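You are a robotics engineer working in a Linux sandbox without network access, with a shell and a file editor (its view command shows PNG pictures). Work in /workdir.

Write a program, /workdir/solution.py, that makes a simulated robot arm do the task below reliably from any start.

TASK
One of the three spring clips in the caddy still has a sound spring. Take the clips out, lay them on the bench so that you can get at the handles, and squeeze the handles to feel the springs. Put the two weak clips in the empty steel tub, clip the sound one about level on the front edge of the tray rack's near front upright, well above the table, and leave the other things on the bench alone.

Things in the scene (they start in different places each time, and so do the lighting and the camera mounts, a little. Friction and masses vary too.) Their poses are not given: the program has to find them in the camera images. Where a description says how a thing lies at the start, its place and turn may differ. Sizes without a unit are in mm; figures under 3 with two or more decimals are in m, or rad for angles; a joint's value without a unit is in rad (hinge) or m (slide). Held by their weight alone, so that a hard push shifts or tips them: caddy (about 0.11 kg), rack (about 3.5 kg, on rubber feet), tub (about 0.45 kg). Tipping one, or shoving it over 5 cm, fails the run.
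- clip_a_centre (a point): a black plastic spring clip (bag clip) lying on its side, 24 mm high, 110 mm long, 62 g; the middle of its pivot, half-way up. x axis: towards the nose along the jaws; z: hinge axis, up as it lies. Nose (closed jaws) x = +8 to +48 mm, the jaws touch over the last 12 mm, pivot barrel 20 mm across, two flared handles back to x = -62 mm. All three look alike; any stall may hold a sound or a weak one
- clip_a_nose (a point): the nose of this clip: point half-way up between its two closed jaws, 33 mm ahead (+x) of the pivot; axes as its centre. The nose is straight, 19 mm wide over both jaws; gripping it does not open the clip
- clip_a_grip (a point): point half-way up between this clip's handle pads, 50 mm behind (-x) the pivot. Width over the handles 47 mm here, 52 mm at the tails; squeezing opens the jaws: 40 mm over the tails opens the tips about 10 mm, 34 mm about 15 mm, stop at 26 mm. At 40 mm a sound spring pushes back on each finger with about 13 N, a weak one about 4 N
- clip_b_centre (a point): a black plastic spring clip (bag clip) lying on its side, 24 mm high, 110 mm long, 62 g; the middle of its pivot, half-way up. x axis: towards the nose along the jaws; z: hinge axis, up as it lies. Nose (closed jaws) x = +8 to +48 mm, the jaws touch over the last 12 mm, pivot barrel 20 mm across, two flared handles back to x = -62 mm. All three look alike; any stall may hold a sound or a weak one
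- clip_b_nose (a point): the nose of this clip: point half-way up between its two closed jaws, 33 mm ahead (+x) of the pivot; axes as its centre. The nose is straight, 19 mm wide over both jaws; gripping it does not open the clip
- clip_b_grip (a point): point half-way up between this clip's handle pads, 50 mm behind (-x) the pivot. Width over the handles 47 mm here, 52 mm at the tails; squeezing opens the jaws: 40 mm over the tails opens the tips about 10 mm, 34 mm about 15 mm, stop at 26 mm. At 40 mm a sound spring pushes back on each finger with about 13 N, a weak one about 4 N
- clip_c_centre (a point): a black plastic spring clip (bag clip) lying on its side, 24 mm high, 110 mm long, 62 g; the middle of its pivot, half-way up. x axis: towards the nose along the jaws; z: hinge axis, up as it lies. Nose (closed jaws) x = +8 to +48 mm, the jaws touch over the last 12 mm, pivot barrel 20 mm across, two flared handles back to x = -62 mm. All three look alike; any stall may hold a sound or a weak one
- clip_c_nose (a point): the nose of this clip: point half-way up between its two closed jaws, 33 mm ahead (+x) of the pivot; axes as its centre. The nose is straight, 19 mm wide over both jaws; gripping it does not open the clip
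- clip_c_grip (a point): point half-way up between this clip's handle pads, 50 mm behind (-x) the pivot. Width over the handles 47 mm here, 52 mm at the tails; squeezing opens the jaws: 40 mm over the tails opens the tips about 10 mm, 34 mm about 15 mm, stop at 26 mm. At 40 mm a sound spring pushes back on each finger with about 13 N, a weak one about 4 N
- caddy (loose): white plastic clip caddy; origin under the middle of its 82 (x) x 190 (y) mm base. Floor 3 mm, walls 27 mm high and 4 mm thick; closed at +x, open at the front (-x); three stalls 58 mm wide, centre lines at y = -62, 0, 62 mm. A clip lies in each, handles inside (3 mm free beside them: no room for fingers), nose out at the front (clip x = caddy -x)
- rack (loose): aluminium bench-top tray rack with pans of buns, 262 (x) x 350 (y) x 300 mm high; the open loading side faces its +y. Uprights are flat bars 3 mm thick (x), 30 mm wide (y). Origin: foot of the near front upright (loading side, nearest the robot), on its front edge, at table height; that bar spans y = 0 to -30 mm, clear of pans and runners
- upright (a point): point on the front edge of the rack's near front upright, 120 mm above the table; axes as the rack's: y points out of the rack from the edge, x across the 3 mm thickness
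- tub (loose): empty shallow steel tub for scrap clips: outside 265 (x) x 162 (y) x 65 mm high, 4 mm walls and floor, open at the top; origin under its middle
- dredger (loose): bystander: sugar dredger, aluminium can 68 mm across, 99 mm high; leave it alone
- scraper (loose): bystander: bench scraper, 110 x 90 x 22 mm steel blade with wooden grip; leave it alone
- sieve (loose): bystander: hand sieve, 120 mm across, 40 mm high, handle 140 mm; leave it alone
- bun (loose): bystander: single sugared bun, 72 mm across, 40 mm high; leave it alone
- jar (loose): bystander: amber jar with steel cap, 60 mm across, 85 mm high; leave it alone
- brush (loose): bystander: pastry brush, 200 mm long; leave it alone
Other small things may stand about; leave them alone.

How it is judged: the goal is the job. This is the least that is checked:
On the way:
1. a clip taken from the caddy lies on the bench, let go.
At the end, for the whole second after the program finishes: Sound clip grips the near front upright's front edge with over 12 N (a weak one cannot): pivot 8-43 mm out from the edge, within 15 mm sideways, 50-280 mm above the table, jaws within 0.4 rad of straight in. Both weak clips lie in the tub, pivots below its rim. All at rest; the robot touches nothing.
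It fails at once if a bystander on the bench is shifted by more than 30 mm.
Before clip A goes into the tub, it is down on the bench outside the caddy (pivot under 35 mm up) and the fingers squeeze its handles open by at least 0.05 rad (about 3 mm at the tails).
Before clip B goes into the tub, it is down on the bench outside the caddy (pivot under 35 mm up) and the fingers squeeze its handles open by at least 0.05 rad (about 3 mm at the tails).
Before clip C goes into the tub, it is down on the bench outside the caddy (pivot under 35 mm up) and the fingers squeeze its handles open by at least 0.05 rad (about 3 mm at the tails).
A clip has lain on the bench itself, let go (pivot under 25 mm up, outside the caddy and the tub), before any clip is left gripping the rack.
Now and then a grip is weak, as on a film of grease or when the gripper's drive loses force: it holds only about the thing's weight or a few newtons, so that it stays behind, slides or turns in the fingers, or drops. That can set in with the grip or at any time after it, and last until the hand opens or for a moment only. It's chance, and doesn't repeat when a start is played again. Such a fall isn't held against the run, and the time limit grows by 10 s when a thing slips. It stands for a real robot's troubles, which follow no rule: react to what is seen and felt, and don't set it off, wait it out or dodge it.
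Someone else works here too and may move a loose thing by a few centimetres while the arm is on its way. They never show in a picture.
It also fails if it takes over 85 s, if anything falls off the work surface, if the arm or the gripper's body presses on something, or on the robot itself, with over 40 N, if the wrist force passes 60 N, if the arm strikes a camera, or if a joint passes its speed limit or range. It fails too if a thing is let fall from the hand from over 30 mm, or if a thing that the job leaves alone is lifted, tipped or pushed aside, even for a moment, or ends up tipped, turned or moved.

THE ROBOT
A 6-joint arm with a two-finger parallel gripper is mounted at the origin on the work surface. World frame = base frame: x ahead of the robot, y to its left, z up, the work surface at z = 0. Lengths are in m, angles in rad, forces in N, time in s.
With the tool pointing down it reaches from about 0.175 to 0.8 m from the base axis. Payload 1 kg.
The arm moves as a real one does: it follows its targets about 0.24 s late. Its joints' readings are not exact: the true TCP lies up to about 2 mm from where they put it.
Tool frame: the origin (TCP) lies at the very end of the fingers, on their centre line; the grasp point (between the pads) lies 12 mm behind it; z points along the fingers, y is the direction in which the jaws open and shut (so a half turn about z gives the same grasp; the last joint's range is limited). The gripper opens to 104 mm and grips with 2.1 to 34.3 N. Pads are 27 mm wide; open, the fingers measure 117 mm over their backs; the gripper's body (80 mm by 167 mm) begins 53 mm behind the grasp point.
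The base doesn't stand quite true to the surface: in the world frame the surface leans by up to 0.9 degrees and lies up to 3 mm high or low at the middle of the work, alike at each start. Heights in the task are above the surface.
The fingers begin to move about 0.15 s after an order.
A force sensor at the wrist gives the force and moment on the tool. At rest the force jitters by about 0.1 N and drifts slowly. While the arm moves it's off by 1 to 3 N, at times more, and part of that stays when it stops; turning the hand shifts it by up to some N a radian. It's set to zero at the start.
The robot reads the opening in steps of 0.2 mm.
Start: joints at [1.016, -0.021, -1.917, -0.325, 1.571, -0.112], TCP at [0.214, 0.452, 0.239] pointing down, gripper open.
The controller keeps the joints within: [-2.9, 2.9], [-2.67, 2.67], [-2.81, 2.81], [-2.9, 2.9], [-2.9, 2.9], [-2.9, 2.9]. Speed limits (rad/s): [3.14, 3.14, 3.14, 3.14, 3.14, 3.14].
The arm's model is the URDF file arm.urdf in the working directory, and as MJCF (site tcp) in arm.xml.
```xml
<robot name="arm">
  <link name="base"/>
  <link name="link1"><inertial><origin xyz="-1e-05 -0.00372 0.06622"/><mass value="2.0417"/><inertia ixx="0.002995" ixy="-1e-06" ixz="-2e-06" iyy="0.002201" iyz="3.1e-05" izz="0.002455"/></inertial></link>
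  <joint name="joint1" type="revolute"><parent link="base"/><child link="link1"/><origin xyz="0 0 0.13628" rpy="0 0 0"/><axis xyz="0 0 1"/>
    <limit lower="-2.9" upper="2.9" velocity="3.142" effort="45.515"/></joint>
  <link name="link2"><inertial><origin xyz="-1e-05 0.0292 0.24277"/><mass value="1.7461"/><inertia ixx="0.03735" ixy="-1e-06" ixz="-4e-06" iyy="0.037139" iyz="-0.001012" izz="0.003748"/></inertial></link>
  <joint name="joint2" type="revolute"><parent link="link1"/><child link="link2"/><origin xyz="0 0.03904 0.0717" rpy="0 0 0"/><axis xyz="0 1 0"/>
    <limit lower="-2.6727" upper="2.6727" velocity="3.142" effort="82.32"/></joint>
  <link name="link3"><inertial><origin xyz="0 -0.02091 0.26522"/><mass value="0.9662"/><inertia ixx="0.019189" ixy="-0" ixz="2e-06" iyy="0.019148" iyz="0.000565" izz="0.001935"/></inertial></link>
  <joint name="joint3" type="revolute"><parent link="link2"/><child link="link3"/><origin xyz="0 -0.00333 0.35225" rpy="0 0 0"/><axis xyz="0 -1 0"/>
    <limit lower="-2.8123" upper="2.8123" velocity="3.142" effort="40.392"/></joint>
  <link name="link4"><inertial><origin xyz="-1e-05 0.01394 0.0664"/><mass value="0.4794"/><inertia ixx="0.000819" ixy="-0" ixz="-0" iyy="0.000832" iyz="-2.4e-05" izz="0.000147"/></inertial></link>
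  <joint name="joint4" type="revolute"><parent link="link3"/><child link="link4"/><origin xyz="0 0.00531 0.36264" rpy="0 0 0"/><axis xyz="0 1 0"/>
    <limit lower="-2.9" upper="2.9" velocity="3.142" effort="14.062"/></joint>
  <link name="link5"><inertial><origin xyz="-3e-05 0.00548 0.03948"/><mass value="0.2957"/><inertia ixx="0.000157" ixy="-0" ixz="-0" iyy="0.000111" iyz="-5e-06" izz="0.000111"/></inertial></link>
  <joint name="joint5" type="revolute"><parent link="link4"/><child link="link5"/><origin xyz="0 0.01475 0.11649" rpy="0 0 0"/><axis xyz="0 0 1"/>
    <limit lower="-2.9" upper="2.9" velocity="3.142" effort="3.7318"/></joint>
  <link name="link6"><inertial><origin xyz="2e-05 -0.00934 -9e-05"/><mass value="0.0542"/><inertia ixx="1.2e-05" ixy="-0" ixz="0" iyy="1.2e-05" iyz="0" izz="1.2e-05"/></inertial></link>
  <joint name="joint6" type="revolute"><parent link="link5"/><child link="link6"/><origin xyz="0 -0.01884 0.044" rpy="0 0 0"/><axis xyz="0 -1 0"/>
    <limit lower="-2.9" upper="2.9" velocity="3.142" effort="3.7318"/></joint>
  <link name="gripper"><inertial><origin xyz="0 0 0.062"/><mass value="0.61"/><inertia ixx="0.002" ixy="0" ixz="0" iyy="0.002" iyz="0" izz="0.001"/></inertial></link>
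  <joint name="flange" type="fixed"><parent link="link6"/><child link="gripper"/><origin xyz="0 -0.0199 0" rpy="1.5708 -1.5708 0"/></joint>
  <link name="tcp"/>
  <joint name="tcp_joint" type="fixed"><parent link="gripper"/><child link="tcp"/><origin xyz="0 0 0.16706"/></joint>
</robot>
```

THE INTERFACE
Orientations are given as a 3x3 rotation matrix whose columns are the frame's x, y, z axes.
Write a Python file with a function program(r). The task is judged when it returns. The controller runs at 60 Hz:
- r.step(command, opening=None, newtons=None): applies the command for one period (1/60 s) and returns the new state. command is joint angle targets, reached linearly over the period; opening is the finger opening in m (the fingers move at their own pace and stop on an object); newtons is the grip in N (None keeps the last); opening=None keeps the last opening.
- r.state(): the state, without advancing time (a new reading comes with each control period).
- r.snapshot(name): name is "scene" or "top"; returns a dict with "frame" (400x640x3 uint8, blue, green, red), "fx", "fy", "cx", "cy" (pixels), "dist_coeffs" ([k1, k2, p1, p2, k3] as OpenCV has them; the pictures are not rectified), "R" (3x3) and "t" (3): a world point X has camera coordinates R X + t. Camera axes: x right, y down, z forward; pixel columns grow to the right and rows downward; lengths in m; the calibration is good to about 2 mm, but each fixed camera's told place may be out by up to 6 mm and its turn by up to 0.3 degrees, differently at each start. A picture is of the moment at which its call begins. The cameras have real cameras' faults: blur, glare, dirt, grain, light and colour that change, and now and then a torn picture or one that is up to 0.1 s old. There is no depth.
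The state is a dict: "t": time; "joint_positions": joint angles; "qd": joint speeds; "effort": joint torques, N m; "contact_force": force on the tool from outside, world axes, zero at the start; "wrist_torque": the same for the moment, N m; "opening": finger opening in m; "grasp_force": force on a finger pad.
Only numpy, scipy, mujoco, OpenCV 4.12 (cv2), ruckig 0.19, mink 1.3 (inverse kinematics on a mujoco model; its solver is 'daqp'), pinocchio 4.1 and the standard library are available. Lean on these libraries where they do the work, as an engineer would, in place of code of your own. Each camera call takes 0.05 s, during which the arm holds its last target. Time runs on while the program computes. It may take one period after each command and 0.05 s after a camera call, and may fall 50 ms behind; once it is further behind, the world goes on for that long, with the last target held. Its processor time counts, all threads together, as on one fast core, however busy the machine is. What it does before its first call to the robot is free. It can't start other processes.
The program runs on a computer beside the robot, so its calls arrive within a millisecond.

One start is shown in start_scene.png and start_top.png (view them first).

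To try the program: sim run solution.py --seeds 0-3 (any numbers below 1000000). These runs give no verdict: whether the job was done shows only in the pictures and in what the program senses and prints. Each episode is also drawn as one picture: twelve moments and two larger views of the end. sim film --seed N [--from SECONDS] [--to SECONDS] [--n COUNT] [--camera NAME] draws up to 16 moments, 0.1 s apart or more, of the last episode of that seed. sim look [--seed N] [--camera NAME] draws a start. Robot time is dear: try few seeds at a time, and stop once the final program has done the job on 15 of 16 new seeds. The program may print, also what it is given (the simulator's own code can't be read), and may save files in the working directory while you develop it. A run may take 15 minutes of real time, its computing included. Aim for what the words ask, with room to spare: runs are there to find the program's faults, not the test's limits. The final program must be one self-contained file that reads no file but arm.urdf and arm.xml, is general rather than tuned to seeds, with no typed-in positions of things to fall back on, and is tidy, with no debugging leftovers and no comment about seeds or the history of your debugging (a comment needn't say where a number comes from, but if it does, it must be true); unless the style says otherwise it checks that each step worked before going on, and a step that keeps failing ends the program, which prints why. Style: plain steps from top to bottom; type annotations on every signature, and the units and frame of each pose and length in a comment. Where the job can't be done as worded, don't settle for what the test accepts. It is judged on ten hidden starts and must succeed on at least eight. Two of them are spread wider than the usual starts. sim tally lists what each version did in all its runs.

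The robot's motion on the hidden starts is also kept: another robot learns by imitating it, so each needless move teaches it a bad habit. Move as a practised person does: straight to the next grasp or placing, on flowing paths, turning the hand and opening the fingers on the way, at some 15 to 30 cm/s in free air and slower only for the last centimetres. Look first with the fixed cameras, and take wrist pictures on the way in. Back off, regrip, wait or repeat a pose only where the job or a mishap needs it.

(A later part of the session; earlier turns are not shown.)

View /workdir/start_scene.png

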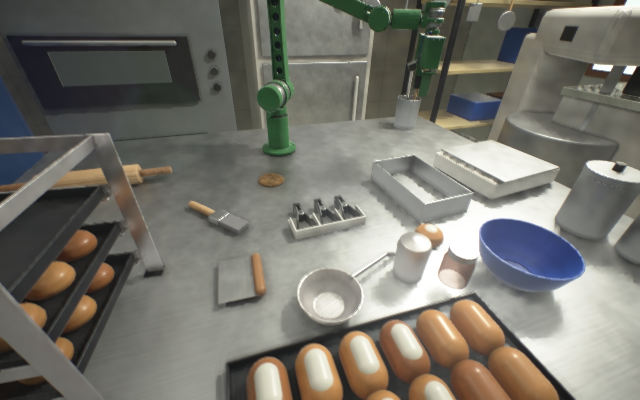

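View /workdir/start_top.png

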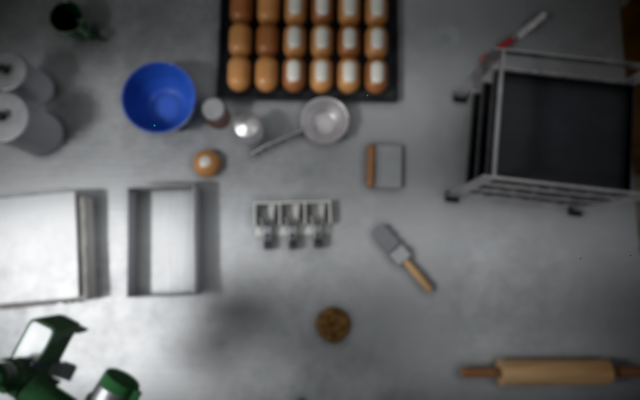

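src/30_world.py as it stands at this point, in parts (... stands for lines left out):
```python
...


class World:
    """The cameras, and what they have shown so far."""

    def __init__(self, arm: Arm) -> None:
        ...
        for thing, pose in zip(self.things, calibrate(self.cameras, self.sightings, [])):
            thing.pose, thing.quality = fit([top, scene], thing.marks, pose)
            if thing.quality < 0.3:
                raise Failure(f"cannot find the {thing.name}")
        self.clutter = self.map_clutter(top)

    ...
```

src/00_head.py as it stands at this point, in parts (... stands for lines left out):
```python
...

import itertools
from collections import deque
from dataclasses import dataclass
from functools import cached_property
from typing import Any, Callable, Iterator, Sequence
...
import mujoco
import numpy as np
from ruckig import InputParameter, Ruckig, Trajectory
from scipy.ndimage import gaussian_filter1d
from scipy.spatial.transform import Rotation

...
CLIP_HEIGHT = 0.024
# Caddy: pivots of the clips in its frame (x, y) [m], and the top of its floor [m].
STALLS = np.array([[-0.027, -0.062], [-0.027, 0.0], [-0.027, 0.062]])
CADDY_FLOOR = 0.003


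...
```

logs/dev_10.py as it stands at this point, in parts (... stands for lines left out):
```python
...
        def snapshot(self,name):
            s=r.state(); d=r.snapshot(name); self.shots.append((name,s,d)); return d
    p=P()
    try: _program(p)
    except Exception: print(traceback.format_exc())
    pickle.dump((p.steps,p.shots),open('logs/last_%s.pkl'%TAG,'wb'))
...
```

```bash
cd /workdir; python -c "
from kin import *
for z in (.0,.05,.1):
  for r in (.27,.28,.285,.29,.3): print(z,r,ik(np.array([r,0,z]),down(0),[-.14,.22,-2.47,-1.12,1.57,0]).round(2))
"
python - <<'E'
s=open('src/10_vision.py').read()
s=s.replace('''class Camera:
''','''def clip_marks(bottom: float) -> Array:
    """The black flanks of a closed clip that lies `bottom` [m] above the bench."""
    low, high = 1000 * bottom, 1000 * bottom + 24
    marks = []
    flanks = [((48, -9, 0), (48, 9, 0), X)]
    for s in (-1, 1):
        flanks += [((48, s * 9.5, 0), (10, s * 9.5, 0), s * Y), ((-2, s * 10, 0), (-62, s * 26, 0), (0.26, s, 0))]
        marks += [marks_along((-25, s * 12, high), (-62, s * 22, high), STEP, SCENE, Z, -s * Y, 12),
                  marks_along((-35, s * 15, high), (-62, s * 21, high), STEP, TOP, -s * Y, piece=12),
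                  marks_along((-62, s * 24, low + 2), (-62, s * 24, high - 2), EDGE, SCENE, piece=10),
                  marks_along((48, s * 9, low + 2), (48, s * 9, high - 2), STEP, SCENE, X, s * Y, 10)]
    for a, b, out in flanks:
        marks += [marks_along(a + low * Z, b + low * Z, STEP, SCENE, -Z, out, 12),
                  marks_along(a + high * Z, b + high * Z, STEP, SCENE, Z, piece=12),
                  marks_along(a + (high - 4) * Z, b + (high - 4) * Z, STEP, TOP, out, piece=12)]
    return np.vstack(marks)


def hand_marks() -> Array:
    """Edges of the hand's green body, from the grasp point along the tool's axes; "bright" means green."""
    marks = []
    for s in (-1, 1):
        for z, inward in ((-73.5, -Z), (-157, Z)):
            marks += [marks_along((s * 22.5, -76, z), (s * 22.5, 76, z), STEP, SCENE, inward, s * X, 20),
                      marks_along((-18, s * 82.5, z), (18, s * 82.5, z), STEP, SCENE, inward, s * Y, 12)]
        for u in (-1, 1):
            marks += [marks_along((s * 21.5, u * 81.5, -78), (s * 21.5, u * 81.5, -153), STEP, SCENE, -u * Y, s * X),
                      marks_along((u * 21.5, s * 81.5, -78), (u * 21.5, s * 81.5, -153), STEP, SCENE, -u * X, s * Y),
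                      marks_along((s * 17.7, u * 40, -159), (s * 17.7, u * 72, -159), STEP, TOP, s * X, piece=8)]
        marks += [marks_along((-14, s * 77.5, -159), (14, s * 77.5, -159), STEP, TOP, s * Y, piece=7)]
    return np.vstack(marks)


class Camera:
''')
s=s.replace('''    @cached_property
    def clear(''','''    def brightness(self, points: Array) -> Array:
        """Logarithm of the brightness at points [m, bench frame]."""
        pixels = self.camera.project(points.reshape(-1, points.shape[-2], 3)).astype(np.float32)
        grey = cv2.remap(self.grey, pixels, None, cv2.INTER_LINEAR, borderMode=cv2.BORDER_REPLICATE)
        return np.log(grey).reshape(points.shape[:-1])

    @cached_property
    def clear(''')
open('src/10_vision.py','w').write(s)

s=open('src/20_arm.py').read()
s=s.replace('''        self.trim = np''','''        self.stride = np.zeros(5)  # change of the commanded pose per period
        self.trim = np''')
s=s.replace('''    def tool(self) -> tuple[Array, Array]:
        """Measured grasp point [m] and tool axes, bench frame."""
        self.measured.update(self.state["joint_positions"])
''','''    def tool(self, ago: float = 0.0) -> tuple[Array, Array]:
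        """Measured grasp point [m] and tool axes in the bench frame, now or `ago` [s]."""
        self.measured.update(self.state["joint_positions"] - ago * self.state["qd"])
''')
a=s.index('    def felt('); b=s.index('    def tick(')
s=s[:a]+'''    def felt(self, key: str, count: int = 3) -> Any:
        """Mean of the last `count` readings of one entry of the state."""
        return np.mean([state[key] for state in list(self.history)[-count:]], 0)

    def jolt(self, key: str = "contact_force") -> Array:
        """Rise of the wrist's force [N] or moment [N m] over the last half second, world axes."""
        return self.felt(key) - np.median([state[key] for state in list(self.history)[-40:]], 0)

'''+s[b:]
a=s.index('    def wait('); b=s.index('    def follow(')
s=s[:a]+'''    def wait(self, seconds: float) -> None:
        """Hold the commanded pose."""
        self.speed, end = 0.0, self.time + seconds
        while self.time < end - 1e-6:
            self.tick()

    def fingers(self, opening: float, rate: float) -> None:
        """Take the ordered opening [m] to a new value at `rate` [m/s]; the fingers follow 0.15 s later."""
        while abs(self.opening - opening) > 1e-6:
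            self.opening += np.clip(opening - self.opening, -rate * PERIOD, rate * PERIOD)
            self.tick()

    def snapshot(self, name: str) -> dict[str, Any]:
        """A picture. The target stands still meanwhile, so a moving arm is first sent a little ahead."""
        if self.speed > 0.02:
            self.hand = self.hand + 2.5 * self.stride
            self.tick()
        self.state = self.robot.state()
        return self.robot.snapshot(name)

'''+s[b:]
a=s.index('        self.trim, blended'); b=s.index('    def move(')
s=s[:a]+'''        self.trim, blended = np.zeros(5), np.zeros(5)
        clock, last = 0.0, self.robot.state()["t"]
        while clock < first.duration + second.duration or np.abs((self.trim - blended) * METRIC).max() > 3e-4:
            due = self.robot.state()["t"] + PERIOD
            clock, last = clock + min(due - last, 6 * PERIOD), due
            if clock < first.duration:
                (done,), (self.speed,), _ = first.at_time(clock)
            else:
                (done,), (self.speed,), _ = second.at_time(min(clock - first.duration, second.duration))
                done += quick
            here, ahead = np.array([np.interp([done, done + self.speed * PERIOD], s, column) for column in path.T]).T
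            blended += 0.15 * (self.trim - blended)
            self.hand, self.stride = here + blended, ahead - here
            self.tick()
            yield s[-1] - done
        self.speed = 0.0

'''+s[b:]
s=s.replace("LAG = 0.3  # the arm has all but caught up with a target that stopped this long ago [s]\n","")
open('src/20_arm.py','w').write(s)
E
cat > src/30_world.py <<'E'
# ------------------------------------------------------------------------------------------------
# What is where
# ------------------------------------------------------------------------------------------------
CELL = 0.004  # [m]
# Middles of the cells of the map of the bench [m, bench frame]: rows along x, columns along y.
GRID = np.stack(np.meshgrid(np.arange(0.12, 0.75, CELL), np.arange(-0.5, 0.5, CELL), 0.005, indexing="ij"), -1)[:, :, 0]
HAND_MARKS = hand_marks()


@dataclass(eq=False)
class Thing:
    """The caddy, the tub or the rack."""
    name: str
    marks: Array
    boxes: Array  # its bulk: rows of (low corner, high corner) [m], own frame
    pose: Array | None = None  # bench frame
    usual: dict[str, float] = field(default_factory=dict)  # how well its marks agreed at first, by camera


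@dataclass(eq=False)
class Clip:
    """A clip, and what is known of it."""
    name: str
    place: str  # "stall", "heap" (anywhere else with its handles out of reach), "bench", "hand", "tub" or "rack"
    pose: Array  # of its pivot, bench frame
    bottom: float  # height of its underside [m]
    sound: bool | None = None

    @property
    def boxes(self) -> Array:
        """Its bulk: rows of (low corner, high corner) [m], own frame."""
        return np.array([[(TAIL, -0.026, 0), (0, 0.026, CLIP_HEIGHT)],
                         [(0, -0.01, 0), (TIP, 0.01, CLIP_HEIGHT)]]) + self.bottom * Z


def gap(points: Array, things: Sequence[Thing | Clip]) -> Array:
    """Distance [m] from points in the bench frame to the nearest of the things."""
    nearest = np.full(points.shape[:-1], np.inf)
    for thing in things:
        local = within(thing.pose, points)
        for low, high in thing.boxes:
            outside = local - np.clip(local, low, high)
            nearest = np.minimum(nearest, np.einsum("...i,...i", outside, outside))
    return np.sqrt(nearest)


def on_map(values: Array, points: Array) -> Array:
    """Look up points [m, bench frame] in a map of the bench."""
    cells = np.round((points[..., :2] - GRID[0, 0, :2]) / CELL).astype(int)
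    return values[tuple(np.moveaxis(np.clip(cells, 0, np.subtract(values.shape, 1)), -1, 0))]


class World:
    """The cameras, and what they have shown so far."""

    def __init__(self, arm: Arm) -> None:
        self.arm = arm
        self.caddy = Thing("caddy", caddy_marks(), np.array([
            [(-41, -95, 0), (41, 95, 3)], [(-18, -95, 0), (41, 95, 27)]]) / 1000)
        self.tub = Thing("tub", tub_marks(), np.array([[(-133, -81, 0), (133, 81, 65)]]) / 1000)
        self.rack = Thing("rack", rack_marks(), np.array([
            [(-2, -350, 0), (2, 0, 300)], [(257, -350, 0), (261, 0, 300)],
            [(0, -350, 0), (259, -33, 220)], [(0, -350, 275), (259, -19, 300)]]) / 1000)
        self.things = [self.caddy, self.tub, self.rack]
        self.clips: list[Clip] = []
        self.cameras = self.top, self.scene = [Camera(name, arm.snapshot(name)) for name in ("top", "scene")]
        self.first_views = [self.look(camera, frames=3) for camera in self.cameras]
        self.sightings: list[tuple[Array, list[Matches]]] = []  # the things in the first views
        self.anchors: list[Matches] = []  # the hand, whenever it was seen at rest
        self.clutter = np.zeros(GRID.shape[:2], bool)  # map of all else that lies on the bench

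    def look(self, camera: Camera, frames: int = 1) -> View:
        """A fresh picture; the median of several is free of grain and tears."""
        pictures = [self.arm.snapshot(camera.name)["frame"] for _ in range(frames)]
        return View(camera, np.sort(pictures, 0)[frames // 2] if frames > 1 else pictures[0])

    def obstacles(self, but: Clip | None = None) -> list[Thing | Clip]:
        return [*self.things, *(clip for clip in self.clips if clip is not but and clip.place != "hand")]

    def survey(self) -> None:
        """Find the caddy, the tub and the rack, make the cameras agree on them, and map the rest."""
        top, scene = self.first_views
        # Each thing is sought all over its side of the arm's reach: centre, span, step (m, m, rad; bench frame).
        regions = [((0.52, 0.0, 0), (0.22, 0.32, 0.96), (0.005, 0.005, 0.06)),
                   ((0.44, 0.28, 0), (0.26, 0.26, 0.7), (0.006, 0.006, 0.05)),
                   ((0.47, -0.34, 0), (0.26, 0.28, 0.6), (0.006, 0.006, 0.04))]
        for thing, region in zip(self.things, regions):
            options = []
            for guess in search([top], thing.marks, *region, count=3):
                above, a = fit([top], thing.marks, guess)
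                guess, = search([scene], thing.marks, above, (0.027, 0.021, 0.04), (0.003, 0.003, 0.02))
                beside, b = fit([scene], thing.marks, guess)
                options.append(((a + b) / 2, above, beside))
            quality, above, beside = max(options, key=lambda option: option[0])
            if quality < 0.3:
                raise Failure(f"cannot find the {thing.name}")
            self.sightings.append((above, [top.match(thing.marks, above, 2), scene.match(thing.marks, beside, 2)]))
        for thing, pose in zip(self.things, calibrate(self.cameras, self.sightings, [])):
            thing.pose = pose
            thing.usual = {view.camera.name: fit([view], thing.marks, pose)[1] for view in (top, scene)}
        self.sightings = [(thing.pose, [view.match(thing.marks, thing.pose, 2) for view in (top, scene)])
                          for thing in self.things]
        self.clips = [Clip(name, "stall", np.r_[put(self.caddy.pose, [*stall, 0])[:2], self.caddy.pose[2] + np.pi],
                           CADDY_FLOOR) for name, stall in zip(("right", "middle", "left"), STALLS)]
        smooth = cv2.GaussianBlur(np.log(top.frame.astype(np.float32) + 25), (0, 0), 1.3)
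        edges = np.hypot(cv2.Sobel(smooth, -1, 1, 0), cv2.Sobel(smooth, -1, 0, 1)).max(2) / 8
        edges = cv2.remap(edges, self.top.project(GRID).astype(np.float32), None, cv2.INTER_LINEAR, borderValue=1.0)
        unexplained = (edges > 0.022) & (gap(GRID, self.obstacles()) > 0.014)
        self.clutter = binary_opening(unexplained, np.ones((2, 2)))

    def room(self, but: Clip) -> Array:
        """Map of the distance [m] to the nearest thing on the bench, leaving out one clip."""
        blocked = self.clutter | (gap(GRID, self.obstacles(but)) < 0.004)
        return CELL * cv2.distanceTransform((~blocked).astype(np.uint8), cv2.DIST_L2, 5)

    def shift(self, thing: Thing, pose: Array) -> None:
        """Give a thing a new pose; the clips in it or on it go along."""
        for clip in self.clips:
            if clip.place == ("stall" if thing is self.caddy else thing.name):
                pivot = put(pose, within(thing.pose, [*clip.pose[:2], 0]))
                clip.pose = np.r_[pivot[:2], clip.pose[2] + pose[2] - thing.pose[2]]
        thing.pose = pose

    def track(self, things: Sequence[Thing], views: Sequence[View]) -> None:
        """Update poses from fresh pictures, in case someone has moved a thing."""
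        for thing in things:
            usual = np.mean([thing.usual[view.camera.name] for view in views])
            pose, quality = fit(views, thing.marks, thing.pose)
            if quality < 0.75 * usual:
                guess, = search(views, thing.marks, thing.pose, (0.06, 0.06, 0.32), (0.004, 0.004, 0.04))
                moved, better = fit(views, thing.marks, guess)
                print(f"  t={self.arm.time:.2f} search {thing.name} {np.round(1000*(moved-thing.pose),1)} q {quality:.2f}->{better:.2f}/{usual:.2f}") #DEV
                if better > quality + 0.15 * usual:
                    pose, quality = moved, better
            if np.abs(pose-thing.pose)[:2].max()>.002: print(f"  t={self.arm.time:.2f} track {thing.name} {np.round(1000*(pose-thing.pose),1)} q {quality:.2f}/{usual:.2f}") #DEV
            if quality > 0.65 * usual:
                self.shift(thing, pose)

    def take_stock(self) -> list[View]:
        """With the arm at rest: tie the cameras to the hand as they see it, and update the things."""
        views = [self.look(camera) for camera in self.cameras]
        point, axes = self.arm.tool()
        marks = HAND_MARKS.copy()
        marks[:, :KIND] = (marks[:, :KIND].reshape(-1, 3) @ axes.T).reshape(len(marks), -1)
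        marks[:, MID] += point
        for view in views:
            sight = (view.camera.eye - point) / np.linalg.norm(view.camera.eye - point)
            edge_on = np.any(marks[:, FACING], 1) & (marks[:, FACING] @ sight < 0.3)
            self.anchors.append(view.match(marks[~edge_on], np.zeros(3), 3, arm=True))
        poses = calibrate(self.cameras, self.sightings, self.anchors)
        for thing, new, (old, _) in zip(self.things, poses, self.sightings):
            self.shift(thing, thing.pose + new - old)
        print(f"  t={self.arm.time:.2f} calib {np.round(1000*(poses[2]-self.sightings[2][0]),1)}") #DEV
        self.sightings = [(new, found) for new, (_, found) in zip(poses, self.sightings)]
        self.track(self.things, views)
        return views

    def seat(self, scene: View, heading: float) -> tuple[float, float]:
        """How a clip held by its handles sits: slid towards its nose [m] and drooped [rad].

        `heading` is the yaw of the clip in the tool's frame. Gives zeros unless the picture clearly shows otherwise.
        """
        slides, droops = np.arange(-0.016, 0.017, 0.004), np.arange(-0.3, 1.7, 0.1)
        contrast = []
        for age in (0.0, 0.05, 0.1):
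            point, axes = self.arm.tool(age)
            ahead, down = np.cos(heading) * axes[:, 0], axes[:, 2]
            near = 0.012 * axes[:, 1] * np.sign(axes[:, 1] @ (self.scene.eye - point))
            if abs(ahead @ (self.scene.eye - point)) > 0.65 * np.linalg.norm(self.scene.eye - point):
                return 0.0, 0.0
            c, s = np.cos(droops)[:, None, None, None], np.sin(droops)[:, None, None, None]
            along, under = c * ahead + s * down, c * down - s * ahead
            # Points from the grasp point [m]: down the clip's length, then just inside and just beyond its tip.
            reach = (slides[:, None] + np.r_[np.linspace(0.035, 0.088, 10), 0.091, 0.094, 0.103, 0.106])[..., None]
            line = point + reach * along + 0.004 * under
            upper, lower, above, below = (scene.brightness(line + depth * under + side * near)
                                          for depth, side in ((-0.005, 1), (0.006, 1), (-0.021, -1), (0.019, 1)))
            flank = np.minimum((above - upper)[..., :10].mean(-1), (below - lower)[..., :10].mean(-1))
            contrast.append(flank + 0.25 * (lower[..., 12:] - lower[..., 10:12]).mean(-1))
        contrast = np.max(contrast, 0)
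        i, j = np.unravel_index(np.argmax(contrast), contrast.shape)
        seated = contrast[np.ix_(np.abs(droops) < 0.15, np.abs(slides) < 0.006)].max()
        print(f"  t={self.arm.time:.2f} seat {slides[j]:.3f} {droops[i]:.1f} {contrast[i,j]:.2f} vs {seated:.2f}") #DEV
        return (slides[j], droops[i]) if contrast[i, j] > max(0.3, seated + 0.12) else (0.0, 0.0)

    def find(self, clip: Clip, near: Array) -> bool:
        """Look for a lost clip round a point [m, bench frame], and note where it lies."""
        views = [self.look(camera, frames=3) for camera in self.cameras]
        self.track(self.things, views)
        others = [other.pose for other in self.clips if other is not clip]
        options = []
        marks = clip_marks(0.002)
        for guess in search(views, marks, [*near[:2], 0], (0.18, 0.18, np.pi), (0.004, 0.004, 0.09), count=10):
            pose, quality = fit(views, marks, guess)
            if all(np.linalg.norm((pose - other)[:2]) > 0.025 for other in others):
                options.append((quality, pose))
        print("  find", [(round(q, 2), p.round(3).tolist()) for q, p in sorted(options, key=lambda o: -o[0])[:3]]) #DEV
        quality, pose = max(options, key=lambda option: option[0], default=(0.0, clip.pose))
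        if quality < 0.4:
            return False
        clip.pose, clip.bottom = pose, 0.0
        return True


E
cat > src/40_task.py <<'E'
# ------------------------------------------------------------------------------------------------
# The job
# ------------------------------------------------------------------------------------------------
UP = np.array([0, 0, 1.0, 0, 0])  # as a change of the hand's pose
INNER_REACH = 0.295  # at the bench, the elbow's limit keeps the hand this far from the base axis [m]
MARGIN = 0.014  # wanted between the hand, or its load, and anything it passes [m]
NOSE_OPENING, HANDLE_OPENING = 0.052, 0.074  # [m]
GRASP_HEIGHT = 0.016  # of the grasp point above a clip's underside [m]
SOUND_FORCE = 7.0  # with the handles squeezed to 40 mm, a sound spring pushes harder than this [N]
HANG_OUT, HANG_HEIGHT = 0.027, 0.135  # the hung clip's pivot: out from the edge, above the bench [m]
TRIES = 5


def ring(x0: float, x1: float, y: float, z: float) -> Array:
    """Points [m] round the rectangle x0..x1, -y..y at height z, all four given in mm."""
    xs, ys = np.linspace(x0, x1, int((x1 - x0) / 9) + 2), np.linspace(-y, y, int(y / 8) + 2)
    return np.array([(a, b, z) for a in xs for b in (-y, y)] + [(a, b, z) for a in (x0, x1) for b in ys]) / 1000


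# The hand's body, finger carriages, side box and wrist [m], from the grasp point along the tool's axes.
BODY = np.vstack([ring(-24, 24, 84, z) for z in (-73, -116, -160)]
                 + [ring(-20, 20, 62, -53), ring(-57, -24, 22, -56), ring(-28, 28, 28, -220)])
# A clip with its jaws open, and the patch of bench that it and the open fingers need [m], clip's frame.
CLIP_OUTLINE = np.array([(x, s * y, z) for x, y in ((48, 20), (24, 14), (0, 10), (-30, 18), (-62, 26))
                         for s in (-1, 1) for z in (0, 24)]) / 1000
CLIP_PATCH = np.array([(x, y, 0) for x in (48, 20, -8, -36, -64) for y in (-45, -15, 15, 45)]) / 1000


class Mishap(Exception):
    """A clip has slipped, or is not where it should be."""


class Bump(Mishap):
    """The hand, or the clip in it, has met something."""


@dataclass
class Grasp:
    """How the hand takes a clip."""
    along: float  # place of the grasp point on the clip's x axis [m]
    turn: float  # yaw of the hand less yaw of the clip: 0 or pi
    pitch: float = 0.0  # of the hand [rad]
    width: float = 0.0  # opening while it holds the clip [m]

    @classmethod
    def of(cls, pose: Array, along: float) -> Grasp:
        """The grasp on a clip at `pose` that keeps the last joint well inside its range."""
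        easy = min(0.6, np.arctan2(pose[1], pose[0]) + 1.0)
        return cls(along, 0.0 if abs(wrap(pose[2] - easy)) < np.pi / 2 else np.pi)

    @property
    def height(self) -> float:
        """Of the grasp point above the clip's underside, with the pads' lowest corner 4 mm up [m]."""
        return GRASP_HEIGHT + max(0.0, PAD_DEPTH * (np.cos(self.pitch) - 1) + 0.0135 * abs(np.sin(self.pitch)))

    def hand(self, pose: Array, bottom: float) -> Array:
        """Hand pose for a clip at `pose` with its underside `bottom` [m] above the bench."""
        point = put(pose, [self.along, 0, bottom + self.height])
        first_joint = np.arctan2(point[1], point[0]) - np.arcsin(0.056 / np.hypot(*point[:2]))
        return np.r_[point, first_joint + np.clip(wrap(pose[2] + self.turn - first_joint), -2.85, 2.85), self.pitch]

    def load(self) -> Array:
        """The held clip's outline [m], from the grasp point along the tool's axes."""
        return (CLIP_OUTLINE - [self.along, 0, self.height]) @ tool_axes(np.array([0, 0, 0, self.turn, self.pitch]))


def forwards(yaw: float) -> Array:
    """Unit step along the bench in the direction `yaw`, as a change of the hand's pose."""
    return np.array([np.cos(yaw), np.sin(yaw), 0, 0, 0])


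class Job:
    """The steps of the job."""

    def __init__(self, robot: Any) -> None:
        self.arm = Arm(robot)
        self.world = World(self.arm)
        self.grasp: Grasp | None = None  # while a clip is held
        self.way_out = 0 * UP  # first leg of the next move: clear of what the hand has just let go [m]
        self.astride = False  # the open fingers are still on either side of the clip just laid down
        self.rest_width = 0.0  # opening at which the handles last squeezed began to push back [m]

    # -- Getting about -----------------------------------------------------------------------------

    def clearance(self, hands: Array, things: Sequence[Thing | Clip]) -> Array:
        """Least distance [m] from the hand and its load to the things, for each hand pose."""
        held = self.grasp.load() if self.grasp else ring(-14, 14, 44, 12)
        return gap(hands[:, None, :3] + np.vstack([BODY, held]) @ tool_axes(hands).transpose(0, 2, 1), things).min(1)

    def route(self, goal: Array, way_out: Array, way_in: Array) -> Array:
        """A path to `goal` with the given first and last legs, bent up or off the rack if it must be."""
        start, off_rack = self.arm.hand, forwards(self.world.rack.pose[2] + np.pi / 2)
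        best, best_room = None, -1.0
        for rise, early, late in sorted(itertools.product((0, 0.02, 0.05), (0, 0.04, 0.09), (0, 0.04, 0.09)), key=sum):
            a, b = start + way_out, goal + way_in
            a[2], b[2] = np.minimum([a[2] + rise, b[2] + rise * (way_in[2] > 0)], max(a[2], b[2]) + rise)
            path = rounded([start, a, a + early * off_rack, b + late * off_rack, b, goal])
            s = lengths(path)
            middle = path[(s > np.linalg.norm(way_out)) & (s < s[-1] - np.linalg.norm(way_in))]
            if len(middle) == 0:
                return path
            room = self.clearance(middle[::1 + len(middle) // 16], self.world.obstacles()).min()
            if room > best_room + 0.002:
                best, best_room = path, room
            if room > MARGIN:
                break
        if rise or early or late: print(f"  t={self.arm.time:.2f} route {rise} {early} {late} room {best_room:.3f}") #DEV
        return best

    def reach(self, aim: Callable[[], Array], way_in: Array, watch: Sequence[Thing] = (),
              opening: float | None = None, creep: float = 0.0) -> None:
        """Go to the hand pose that `aim` gives, by the last leg `way_in` [m], watching things and the grip.

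        The fingers take the `opening` [m] on the way, and the last `creep` [m] are slow.
        """
        arm, world = self.arm, self.world
        last_leg = np.linalg.norm(way_in)
        for _ in range(TRIES):
            goal = aim()
            path = self.route(goal, self.way_out, way_in)
            length = lengths(path)[-1]
            clear_at = length - np.linalg.norm(self.way_out) - 0.05
            looks = [left for left in (0.05 + creep / 3, 0.14, 0.26) if watch and left < length - 0.04]
            self.way_out, self.astride = 0 * UP, False
            for left in arm.follow(path, creep):
                if opening and left < max(clear_at, last_leg):
                    arm.opening = opening
                self.check_touch(3.5 if left < creep else 9.0)
                if looks and left < looks[-1]:
                    looks.pop()
                    scene = world.look(world.scene)
                    self.check_seat(scene)
                    world.track(watch, [scene])
                    arm.trim = aim() - goal
                    if np.linalg.norm(arm.trim * METRIC) > 0.006:
                        self.way_out = way_in * max(0.0, 1 - left / last_leg)
                        break
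            else:
                return
        raise Failure("the target will not keep still")

    def check_touch(self, limit: float) -> None:
        """Stop if the wrist feels a jolt of over `limit` [N], or if the grip gives way."""
        arm = self.arm
        if self.grasp and (abs(arm.felt("opening") - self.grasp.width) > 0.004 or arm.felt("grasp_force") < FIRM / 2):
            raise Mishap("it slipped in the fingers")
        if np.linalg.norm(arm.jolt()) > limit:
            arm.halt()
            raise Bump("the hand met something")

    def check_seat(self, scene: View) -> None:
        """Stop if a clip held by its handles is seen to have turned in the fingers."""
        if self.grasp and self.grasp.along < 0 and abs(self.world.seat(scene, self.grasp.turn)[1]) > 0.15:
            raise Mishap("it turned in the fingers")

    def settle(self, seconds: float, limit: float = 9.0) -> None:
        """Let the arm catch up with its target, still feeling for a jolt of over `limit` [N]."""
        for _ in range(round(seconds / PERIOD)):
            self.arm.tick()
            self.check_touch(limit)

    def firm(self, narrowest: float, widest: float) -> bool:
        """Wait for the closing fingers; True if they grip firmly at an opening in the given range [m]."""
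        arm, end = self.arm, self.arm.time + 0.4
        while arm.time < end:
            arm.tick()
            if arm.felt("grasp_force", 2) > 0.8 * FIRM:
                return narrowest < arm.state["opening"] < widest
        return False

    def let_go(self, clip: Clip, place: str, pose: Array, bottom: float) -> None:
        """Note that the clip is out of the hand, at `pose` with its underside `bottom` [m] up."""
        clip.place, clip.pose, clip.bottom = place, pose, bottom
        self.grasp = None

    # -- From the caddy to the bench ---------------------------------------------------------------

    def nose_grasp(self, clip: Clip) -> Grasp:
        """A grasp on the nose, leaned no more than is needed to keep the hand's body off the rack."""
        grasps = [replace(Grasp.of(clip.pose, NOSE), pitch=pitch) for pitch in (0, .15, -.15, .3, -.3, .45, -.45, .6, -.6)]
        hands = np.array([grasp.hand(clip.pose, clip.bottom) for grasp in grasps])
        return grasps[np.argmax(np.minimum(self.clearance(hands, [self.world.rack]), MARGIN))]

    def take_by_nose(self, clip: Clip) -> None:
        """Grip a clip's nose."""
        arm, world = self.arm, self.world
        grasp = self.nose_grasp(clip)

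        def aim() -> Array:
            nonlocal grasp
            if self.clearance(grasp.hand(clip.pose, clip.bottom)[None], [world.rack])[0] < MARGIN / 2:
                grasp = self.nose_grasp(clip)
            return grasp.hand(clip.pose, clip.bottom)

        self.reach(aim, 0.06 * UP, [world.caddy, world.rack], NOSE_OPENING)
        self.settle(0.1)
        for _ in range(2):
            arm.fingers(0.005, 0.15)
            world.take_stock()
            if self.firm(0.015, 0.023):
                grasp.along = np.clip(within(clip.pose, arm.hand[:3])[0], NOSE - 0.01, NOSE + 0.01)
                grasp.width = arm.state["opening"]
                self.way_out = 0.055 * UP + (0.05 if clip.place == "stall" else 0.0) * forwards(clip.pose[2])
                self.grasp, clip.place = grasp, "hand"
                print(f"t={arm.time:.2f} nose pitch {grasp.pitch} along {grasp.along:.4f} w {grasp.width:.4f}") #DEV
                return
            missed = not 0.015 < arm.state["opening"] < 0.023
            arm.fingers(NOSE_OPENING, 0.3)
            if missed:
                break
        raise Mishap("no firm grip on its nose")

    def free_spot(self, clip: Clip) -> Array:
        """Pose on the bench for the held clip: near the hand and the tub, with room for the fingers."""
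        world, hand, grasp = self.world, self.arm.hand, self.grasp
        room = world.room(but=clip)
        pivots = GRID[::2, ::2][room[::2, ::2] > 0.04]
        pivots = pivots[(within(world.caddy.pose, pivots)[:, 0] < -0.06) & (np.hypot(*(pivots - hand[:3]).T[:2]) < 0.35)]
        options = []
        for hand_yaw in np.arange(-0.3, 1.9, 0.26):
            axes = spin(hand_yaw - grasp.turn)
            free = on_map(room, pivots[:, None] + CLIP_PATCH @ axes.T).min(1)
            held, nose, grip = ((pivots + along * axes[:, 0])[:, :2] for along in (grasp.along, NOSE, GRIP))
            cost = (np.hypot(*(held - hand[:2]).T) + 0.3 * np.hypot(*(grip - world.tub.pose[:2]).T)
                    + 0.03 * (abs(hand_yaw - hand[3]) + abs(np.pi / 2 - hand_yaw)) + 5 * np.maximum(0.03 - free, 0))
            cost[(free < 0.006) | (np.minimum(np.hypot(*nose.T), np.hypot(*grip.T)) < INNER_REACH)] = np.inf
            options += [(cost[i], np.r_[pivots[i, :2], hand_yaw - grasp.turn])
                        for i in np.argsort(cost)[:25:3] if cost[i] < np.inf]
        tall = [world.rack, *(other for other in world.clips if other.place == "rack")]
        for _, spot in sorted(options, key=lambda option: option[0]):
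            hands = np.array([grasp.hand(spot, 0.0), Grasp(GRIP, grasp.turn).hand(spot, 0.0)])
            if gap(hands[:, None, :3] + BODY @ tool_axes(hands).transpose(0, 2, 1), tall).min() > 2 * MARGIN:
                print("  spot", spot.round(3), on_map(room, put(spot, CLIP_PATCH)).min().round(3)) #DEV
                return spot
        raise Failure("there is no free spot on the bench")

    def lay_down(self, clip: Clip) -> None:
        """Lay the held clip on the bench and let go."""
        grasp, spot = self.grasp, self.free_spot(clip)
        self.reach(lambda: grasp.hand(spot, 0.0005), 0.045 * UP)
        self.settle(0.18)
        self.let_go(clip, "bench", spot, 0.0)
        self.arm.opening, self.astride = HANDLE_OPENING, True
        self.arm.wait(0.12)

    # -- Feeling the spring ------------------------------------------------------------------------

    def squeeze(self, clip: Clip) -> None:
        """Squeeze the handles of a clip on the bench to their stop, feeling the spring, and keep hold."""
        arm, world = self.arm, self.world
        grasp = Grasp.of(clip.pose, GRIP)
        if self.astride:
            grasp.turn = abs(wrap(arm.hand[3] - clip.pose[2])).round() and np.pi
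            arm.move(grasp.hand(clip.pose, 0.0))
        else:
            self.reach(lambda: grasp.hand(clip.pose, 0.0), 0.06 * UP, opening=HANDLE_OPENING)
        self.astride = False
        arm.wait(0.05)
        for _ in range(2):
            began = arm.time
            arm.fingers(0.057, 0.3)
            arm.fingers(0.02, 0.055)
            _, scene = world.take_stock()
            firm = self.firm(0.022, 0.03)
            widths, forces = np.array([(s["opening"], s["grasp_force"]) for s in arm.history if s["t"] > began]).T
            felt = forces[(0.036 < widths) & (widths < 0.044)]
            if firm and len(felt) and np.median(felt) > 1.0:
                break
            arm.fingers(HANDLE_OPENING, 0.15)
            arm.wait(0.15)
        else:
            raise Mishap("no firm grip on its handles")
        if clip.sound is None:
            clip.sound = bool(np.median(felt) > SOUND_FORCE)
            print(f"The {clip.name} clip pushes back with {np.median(felt):.1f} N: {'sound' if clip.sound else 'weak'}.")
        self.rest_width = widths[np.argmax(forces > np.median(felt) / 3)]
        grasp.along -= world.seat(scene, grasp.turn)[0]
        grasp.width = arm.state["opening"]
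        print(f"t={arm.time:.2f} squeezed rest {self.rest_width:.4f} along {grasp.along:.4f} w {grasp.width:.4f}") #DEV
        self.grasp, clip.place, self.way_out = grasp, "hand", 0.06 * UP

    # -- To the tub, or to the rack ----------------------------------------------------------------

    def scrap(self, clip: Clip) -> None:
        """Lay the held clip across the emptier end of the tub."""
        arm, tub, grasp = self.arm, self.world.tub, self.grasp
        inside = [within(tub.pose, [*other.pose[:2], 0])[0] for other in self.world.clips if other.place == "tub"]
        end = -np.sign(inside[0]) if inside else np.sign(within(tub.pose, arm.hand[:3])[0])
        across = min((-1, 1), key=lambda s: abs(wrap(tub.pose[2] + s * np.pi / 2 + grasp.turn - arm.hand[3])))

        def pose() -> Array:
            return np.r_[put(tub.pose, [0.052 * end, 0.007 * across, 0])[:2], tub.pose[2] + across * np.pi / 2]

        try:
            self.reach(lambda: grasp.hand(pose(), TUB_FLOOR + 0.002), 0.1 * UP, [tub])
            self.settle(0.15)
        except Bump:
            if arm.hand[2] > 0.055:  # any lower, it has only come to rest on the other clip
                raise
        self.let_go(clip, "tub", pose(), TUB_FLOOR)
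        arm.fingers(0.066, 0.2)
        arm.wait(0.1)
        self.way_out = 0.1 * UP
        print(f"t={arm.time:.2f} tub") #DEV

    def hanging_pose(self, aside: float = 0.0) -> Array:
        """Pose of a clip on the near front upright, `aside` [m] off its middle along the rack's x."""
        rack = self.world.rack
        return np.r_[put(rack.pose, [aside, HANG_OUT, 0])[:2], rack.pose[2] - np.pi / 2]

    def would_be_in_the_way(self) -> bool:
        """Would a clip on the upright be in the hand's way at a clip that is still in the caddy?"""
        hung = Clip("", "rack", self.hanging_pose(), HANG_HEIGHT - CLIP_HEIGHT / 2)
        return any(self.clearance(Grasp.of(clip.pose, NOSE).hand(clip.pose, clip.bottom)[None], [hung])[0] < MARGIN
                   for clip in self.world.clips if clip.place == "stall")

    def leave_lying(self, clip: Clip) -> None:
        """Let go of the clip that has just been squeezed."""
        self.let_go(clip, "bench", clip.pose, 0.0)
        self.arm.fingers(HANDLE_OPENING, 0.1)
        self.arm.wait(0.1)

    def hang(self, clip: Clip) -> None:
        """Slide the held clip's open jaws over the upright's edge, and let them close on it."""
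        arm, world, grasp = self.arm, self.world, self.grasp
        bottom, aside = HANG_HEIGHT - CLIP_HEIGHT / 2, 0.0
        for _ in range(3):
            out = forwards(world.rack.pose[2] + np.pi / 2)
            try:
                self.reach(lambda: grasp.hand(self.hanging_pose(aside), bottom), 0.075 * out, [world.rack], creep=0.028)
                self.settle(0.15, 3.5)
                self.check_seat(world.look(world.scene))
                print(f"t={arm.time:.2f} rack") #DEV
                if self.jaws_hold():
                    self.let_go(clip, "rack", self.hanging_pose(), bottom)
                    arm.fingers(HANDLE_OPENING, 0.2)
                    arm.wait(0.1)
                    self.way_out = 0.05 * out
                    return
                print("The jaws have missed the upright.")
            except Bump:
                # The moment about the upright tool's axis tells which jaw has met the edge.
                side, push, _ = spin(world.rack.pose[2]).T @ arm.jolt()
                lever = (arm.jolt("wrist_torque")[2] - (TIP - grasp.along) * side) / max(push, 1.0)
                aside += 0.007 * np.sign(lever)
                print("A jaw has met the upright's edge.")
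                print(f"  side {side:.2f} push {push:.2f} lever {lever:.4f}") #DEV
            before = world.rack.pose
            arm.move(arm.hand + 0.04 * out)
            arm.wait(0.35)
            self.check_seat(world.take_stock()[1])
            if np.linalg.norm((world.rack.pose - before)[:2]) > 0.006:
                aside = 0.0
        raise Mishap("it will not go on the upright")

    def jaws_hold(self) -> bool:
        """Ease the handles almost open. Jaws that close on the bar take the spring's force off the fingers."""
        arm = self.arm
        arm.opening = arm.state["opening"]
        arm.fingers(self.rest_width - 0.0012, 0.045)
        arm.wait(0.3)
        print(f"  jaws {arm.state['opening']:.4f} {arm.felt('grasp_force'):.1f}") #DEV
        if arm.felt("grasp_force") < SOUND_FORCE / 2 and abs(arm.state["opening"] - arm.opening) < 0.002:
            return True
        arm.fingers(0.02, 0.1)
        if not self.firm(0.022, 0.03):
            raise Mishap("it slipped at the upright")
        return False

    # -- After a mishap ----------------------------------------------------------------------------

    def recover(self, clip: Clip) -> None:
        """Set the clip down if it is still in the fingers, then find where it lies."""
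        arm, world = self.arm, self.world
        near = arm.tool()[0]
        if within(world.rack.pose, near)[1] < 0.12 and near[2] > 0.1:
            self.way_out = 0.06 * forwards(world.rack.pose[2] + np.pi / 2)
        else:
            self.way_out = 0 * UP
        arm.halt()
        arm.wait(0.25)
        if self.grasp and arm.felt("grasp_force") > 0.3 and arm.state["opening"] > self.grasp.width - 0.004:
            self.set_down(clip)
            near = np.r_[clip.pose[:2], 0]
        self.grasp, self.astride = None, False
        arm.opening = max(arm.opening, HANDLE_OPENING)
        arm.wait(0.2)
        for swing in (0.5, -0.4):
            # The hand waits above the bench, swung about the base to one side of the place.
            bearing = np.arctan2(near[1], near[0]) + swing
            self.way_out = self.way_out + max(0.0, 0.1 - arm.hand[2]) * UP
            aside = np.r_[0.33 * forwards(bearing)[:2], 0.17, arm.hand[3], 0]
            if self.clearance(aside[None], [world.rack])[0] > 2 * MARGIN:
                self.reach(lambda: aside, 0 * UP)
                arm.wait(0.2)
                if world.find(clip, near):
                    self.note_place(clip)
                    return
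        raise Failure(f"cannot find the {clip.name} clip again")

    def set_down(self, clip: Clip) -> None:
        """Lower a clip that may be dangling, on an arc about its free end, so that it comes to lie flat."""
        arm, grasp = self.arm, self.grasp
        clip.pose = spot = self.free_spot(clip)
        goal = grasp.hand(spot, 0.002)
        free_end = -np.sign(grasp.along) * forwards(spot[2])
        start = goal + 0.06 * free_end + max(0.0, min(0.09, arm.hand[2] - goal[2])) * UP
        path = rounded([arm.hand, arm.hand + self.way_out, start, goal + 0.7 * (start[2] - goal[2]) * UP, goal])
        for left in arm.follow(path, creep=0.12, creep_speed=0.09):
            if left < 0.14:  # a lighter hold lets it swing level
                arm.newtons, arm.opening = (6.0, arm.opening) if grasp.along > 0 else (FIRM, 0.044)
            if arm.felt("contact_force")[2] > 15:
                arm.halt()
                break
        arm.wait(0.2)
        arm.newtons, self.way_out = FIRM, 0 * UP

    def note_place(self, clip: Clip) -> None:
        """Decide from a found clip's pose how it is to be taken next."""
        world = self.world
        pivot = np.r_[clip.pose[:2], 0.001]
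        fingers = put(clip.pose, [(GRIP + x, y, 0) for x in (-0.014, 0.014) for y in (-0.044, 0.044)])
        in_caddy = gap(put(clip.pose, [(0, 0, 0.001), (GRIP, 0, 0.001)]), [world.caddy]).min() == 0
        if gap(pivot, [world.tub]) == 0:
            clip.place, clip.bottom = "tub" if clip.sound is False else "heap", TUB_FLOOR
        elif in_caddy:
            clip.place, clip.bottom = "stall", CADDY_FLOOR
        elif (on_map(world.room(but=clip), fingers).min() > 0.003 and np.hypot(*fingers.mean(0)[:2]) > INNER_REACH
              and self.clearance(Grasp.of(clip.pose, GRIP).hand(clip.pose, 0.0)[None], [world.rack])[0] > MARGIN / 2):
            clip.place = "bench"
        else:
            clip.place = "heap"
        print(f"t={self.arm.time:.2f} found {clip.place} {clip.pose.round(3)}") #DEV

    # -- The whole of it ---------------------------------------------------------------------------

    def deal_with(self, clip: Clip) -> bool:
        """Take a clip out, feel its spring and put it where it belongs. False if it has to wait on the bench."""
        for _ in range(TRIES):
            try:
                if clip.place in ("stall", "heap"):
                    self.take_by_nose(clip)
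                    self.lay_down(clip)
                self.squeeze(clip)
                if not clip.sound:
                    self.scrap(clip)
                elif self.would_be_in_the_way():
                    self.leave_lying(clip)
                    return False
                else:
                    self.hang(clip)
            except Mishap as mishap:
                print(f"Trouble with the {clip.name} clip: {mishap}.")
                print(f"  t={self.arm.time:.2f} {self.arm.jolt().round(1)} {self.arm.state['opening']} {self.arm.state['grasp_force']}") #DEV
                self.recover(clip)
            if clip.place in ("tub", "rack"):
                return True
        raise Failure(f"the {clip.name} clip keeps slipping")


def program(r: Any) -> None:
    """Do the job with the robot `r`."""
    job = Job(r)
    try:
        job.world.survey()
        print("survey", r.state()["t"], [(t.pose.round(3).tolist(), np.round(list(t.usual.values()), 2).tolist()) for t in job.world.things]) #DEV
        waiting = [clip for clip in job.world.clips if not job.deal_with(clip)]
        for clip in waiting:
            job.deal_with(clip)
        if sum(clip.sound for clip in job.world.clips) != 1:
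            raise Failure("the springs did not feel like one sound and two weak ones")
        job.arm.move(job.arm.hand + job.way_out)
        print("Done: the sound clip is on the upright and the weak ones are in the tub.")
    except Failure as failure:
        print(f"Stopped: {failure}.")
    job.arm.wait(0.3)
E
sed -i 's/^from dataclasses import dataclass/from dataclasses import dataclass, field, replace/; s/import gaussian_filter1d/import binary_opening, gaussian_filter1d/; s/^CADDY_FLOOR = 0.003/CADDY_FLOOR, TUB_FLOOR = 0.003, 0.004/' src/00_head.py
sed -i 's/maxlen=60/maxlen=120/' src/20_arm.py
sed -i "s/    try: _program(p)/    try: _program(p); p.snapshot('top'); p.snapshot('scene')/" harness.txt
./go.sh 1 2 5
```

```text
0.0 0.27 [-0.21  0.07 -2.85 -1.35  1.57 -0.21]
0.0 0.28 [-0.2   0.09 -2.82 -1.34  1.57 -0.2 ]
0.0 0.285 [-0.2   0.1  -2.81 -1.34  1.57 -0.2 ]
0.0 0.29 [-0.19  0.11 -2.79 -1.33  1.57 -0.19]
0.0 0.3 [-0.19  0.13 -2.76 -1.32  1.57 -0.19]
0.05 0.27 [-0.21 -0.36 -2.82 -0.89  1.57 -0.21]
0.05 0.28 [-0.2  -0.31 -2.8  -0.92  1.57 -0.2 ]
0.05 0.285 [-0.2  -0.28 -2.78 -0.93  1.57 -0.2 ]
0.05 0.29 [-0.19 -0.26 -2.77 -0.94  1.57 -0.19]
0.05 0.3 [-0.19 -0.21 -2.74 -0.96  1.57 -0.19]
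0.1 0.27 [-0.21 -0.63 -2.74 -0.54  1.57 -0.21]
0.1 0.28 [-0.2  -0.57 -2.72 -0.58  1.57 -0.2 ]
0.1 0.285 [-0.2  -0.54 -2.71 -0.6   1.57 -0.2 ]
0.1 0.29 [-0.19 -0.51 -2.7  -0.62  1.57 -0.19]
0.1 0.3 [-0.19 -0.46 -2.67 -0.65  1.57 -0.19]
seed 1: ran (32.16 s, 0.31 s of it while the program computed)
  peaks (forces smoothed over 0.04 s; joint_speed as a share of its limit): {'wrist_N': 2.97, 'joint_speed': 0.57}
  printed:
    survey 0.7083 [([0.525, -0.032, 0.232], [0.73, 0.87]), ([0.476, 0.323, -0.139], [0.42, 0.7]), ([0.435, -0.378, -0.116], [0.76, 0.54])]
      t=4.19 calib [-2.2 -3.3  0.5]
    t=4.28 nose pitch 0 along 0.0303 w 0.0186
      spot [ 0.384  0.108 -1.622] 0.034
      t=8.03 calib [0.1 0.1 0.2]
    The right clip pushes back with 10.7 N: sound.
      t=8.11 seat 0.008 0.0 0.30 vs 0.27
    t=8.11 squeezed rest 0.0513 along -0.0500 w 0.0258
      t=9.31 seat 0.012 0.0 0.35 vs 0.35
      t=9.74 seat 0.004 0.0 0.28 vs 0.28
      t=10.04 seat 0.012 0.1 0.27 vs 0.25
      t=11.26 seat -0.016 -0.1 0.19 vs 0.11
    t=11.26 rack
      jaws 0.0501 0.2
      t=14.68 calib [-0.1 -0.3 -0.1]
    t=14.76 nose pitch 0 along 0.0333 w 0.0184
      spot [ 0.384  0.108 -1.622] 0.034
      t=18.36 calib [0.  0.1 0.1]
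    The middle clip pushes back with 2.6 N: weak.
      t=18.44 seat 0.008 0.0 0.34 vs 0.31
    t=18.44 squeezed rest 0.0513 along -0.0500 w 0.0255
      t=18.44 route 0.02 0 0 room 0.031
      t=19.14 seat 0.004 0.0 0.36 vs 0.36
      t=19.56 seat 0.000 0.0 0.31 vs 0.31
      t=19.89 seat 0.004 0.0 0.45 vs 0.45
    t=20.79 tub
      t=23.61 calib [ 0.  -0.2 -0. ]
    t=23.69 nose pitch 0 along 0.0330 w 0.0184
      spot [ 0.4    0.108 -1.882] 0.03
      t=27.07 calib [0.  0.  0.2]
    The left clip pushes back with 2.6 N: weak.
      t=27.16 seat 0.004 0.0 0.35 vs 0.35
    t=27.16 squeezed rest 0.0513 along -0.0500 w 0.0255
      t=27.16 route 0.02 0 0 room 0.030
      t=27.91 seat -0.016 0.0 0.34 vs 0.34
      t=28.34 seat -0.008 0.0 0.42 vs 0.42
      t=28.66 seat 0.004 0.0 0.32 vs 0.32
    t=29.56 tub
    Done: the sound clip is on the upright and the weak ones are in the tub.
seed 1 drawn, picture: /workdir/pics/film_35_1.png
1 run
seed 2: ran (34.08 s, 0.41 s of it while the program computed)
  peaks (forces smoothed over 0.04 s; joint_speed as a share of its limit): {'wrist_N': 9.0, 'joint_speed': 0.7}; upsets: ['rack was moved 19 mm at 9.4 s']
  printed:
    survey 0.7417 [([0.529, 0.015, 0.279], [0.82, 0.92]), ([0.355, 0.258, -0.183], [0.46, 0.59]), ([0.457, -0.389, -0.053], [0.77, 0.54])]
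      t=4.09 calib [ 0.8 -2.4  0.9]
    t=4.17 nose pitch 0 along 0.0330 w 0.0184
      spot [ 0.368 -0.06  -1.362] 0.03
      t=7.76 calib [-0.2  0.1  0.1]
    The right clip pushes back with 10.7 N: sound.
      t=7.84 seat 0.008 0.1 0.27 vs 0.26
    t=7.84 squeezed rest 0.0513 along -0.0500 w 0.0260
      t=8.56 seat 0.004 0.0 0.39 vs 0.39
      t=8.99 seat 0.000 0.0 0.55 vs 0.55
      t=9.29 seat 0.004 0.0 0.54 vs 0.54
    A jaw has met the upright's edge.
      side -0.67 push 4.32 lever 0.0079
      t=11.24 calib [-0.3 -0.7  0. ]
      t=11.24 search rack [16.3 -9.8  0.6] q 0.10->0.53/0.66
      t=11.24 track rack [16.3 -9.8  0.6] q 0.53/0.66
      t=11.24 seat 0.004 0.0 0.63 vs 0.63
      t=12.96 seat 0.004 0.0 0.60 vs 0.60
    t=12.96 rack
      jaws 0.0501 0.2
      t=16.56 calib [ 0.2 -0.1 -0.1]
    t=16.64 nose pitch 0 along 0.0328 w 0.0184
      spot [ 0.36  -0.02  -1.362] 0.028
      t=20.23 calib [-0.1  0.1 -0. ]
    The middle clip pushes back with 2.6 N: weak.
      t=20.31 seat -0.016 0.0 0.26 vs 0.20
    t=20.31 squeezed rest 0.0513 along -0.0500 w 0.0255
      t=21.07 seat 0.000 0.0 0.64 vs 0.64
      t=21.51 seat -0.004 0.0 0.72 vs 0.72
      t=21.82 seat 0.004 0.0 0.67 vs 0.67
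    t=22.73 tub
      t=22.73 route 0.02 0 0 room 0.032
      t=25.26 calib [ 0.1 -0.1 -0.2]
    t=25.34 nose pitch 0 along 0.0331 w 0.0184
      spot [ 0.36  -0.012 -1.362] 0.026
      t=28.96 calib [-0.  -0.   0.1]
    The left clip pushes back with 2.6 N: weak.
      t=29.04 seat -0.012 0.0 0.23 vs 0.18
    t=29.04 squeezed rest 0.0513 along -0.0500 w 0.0253
      t=29.82 seat 0.004 0.0 0.58 vs 0.58
      t=30.26 seat 0.004 0.0 0.87 vs 0.87
      t=30.57 seat -0.008 0.0 0.97 vs 0.96
    t=31.48 tub
    Done: the sound clip is on the upright and the weak ones are in the tub.
seed 2 drawn, picture: /workdir/pics/film_37_2.png
1 run
seed 5: ran (33.29 s, 0.34 s of it while the program computed)
  peaks (forces smoothed over 0.04 s; joint_speed as a share of its limit): {'wrist_N': 3.91, 'joint_speed': 0.73}
  printed:
    survey 0.7417 [([0.498, -0.073, -0.323], [0.84, 0.83]), ([0.483, 0.212, 0.093], [0.38, 0.78]), ([0.547, -0.401, -0.056], [0.7, 0.51])]
      t=4.22 calib [-0.8 -0.8  0.2]
      t=4.22 track rack [-3.3 -1.2 -5.5] q 0.58/0.61
    t=4.31 nose pitch 0 along 0.0332 w 0.0184
      spot [ 0.36  -0.012 -1.362] 0.011
      t=8.14 calib [0.1 0.1 0.2]
    The right clip pushes back with 10.7 N: sound.
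      t=8.22 seat -0.012 0.0 0.44 vs 0.29
    t=8.22 squeezed rest 0.0513 along -0.0380 w 0.0260
      t=9.31 seat -0.016 0.0 0.74 vs 0.72
      t=9.74 seat 0.000 0.0 0.72 vs 0.72
      t=9.74 track rack [2.4 0.8 5.1] q 0.50/0.51
      t=10.04 seat 0.012 0.0 0.58 vs 0.56
      t=11.26 seat 0.016 0.0 0.52 vs 0.49
    t=11.26 rack
      jaws 0.0501 0.1
      t=12.39 route 0.05 0 0 room 0.013
      t=15.04 calib [ 0.  -0.1  0.4]
      t=15.04 track rack [-4.1 -1.5 -7.4] q 0.56/0.61
    t=15.12 nose pitch 0 along 0.0339 w 0.0184
      spot [ 0.36  -0.012 -1.362] 0.012
      t=18.94 calib [0.1 0.1 0. ]
    The middle clip pushes back with 2.6 N: weak.
      t=19.02 seat -0.012 0.0 0.41 vs 0.32
    t=19.02 squeezed rest 0.0513 along -0.0500 w 0.0255
      t=19.02 route 0.02 0 0 room 0.030
      t=19.76 seat -0.016 0.0 0.48 vs 0.42
      t=20.18 seat -0.016 0.0 0.69 vs 0.68
      t=20.51 seat 0.000 0.0 0.53 vs 0.53
    t=21.41 tub
      t=23.23 track rack [2.4 0.9 4.5] q 0.49/0.51
      t=24.11 calib [ 0.  -0.1  0.3]
      t=24.11 track rack [-4.  -1.3 -8. ] q 0.54/0.61
    t=24.19 nose pitch 0 along 0.0340 w 0.0184
      spot [ 0.36  -0.012 -1.362] 0.012
      t=28.06 calib [0.1 0.  0. ]
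      t=28.06 search caddy [ 0.1  0.2 -0.4] q 0.60->0.60/0.84
    The left clip pushes back with 2.6 N: weak.
      t=28.14 seat -0.016 0.0 0.44 vs 0.29
    t=28.14 squeezed rest 0.0513 along -0.0340 w 0.0255
      t=28.14 route 0.02 0 0 room 0.026
      t=29.04 seat -0.008 0.0 0.63 vs 0.62
      t=29.48 seat -0.012 0.1 0.46 vs 0.46
      t=29.79 seat -0.016 0.0 0.39 vs 0.35
    t=30.69 tub
    Done: the sound clip is on the upright and the weak ones are in the tub.
seed 5 drawn, picture: /workdir/pics/film_36_5.png
1 run
```

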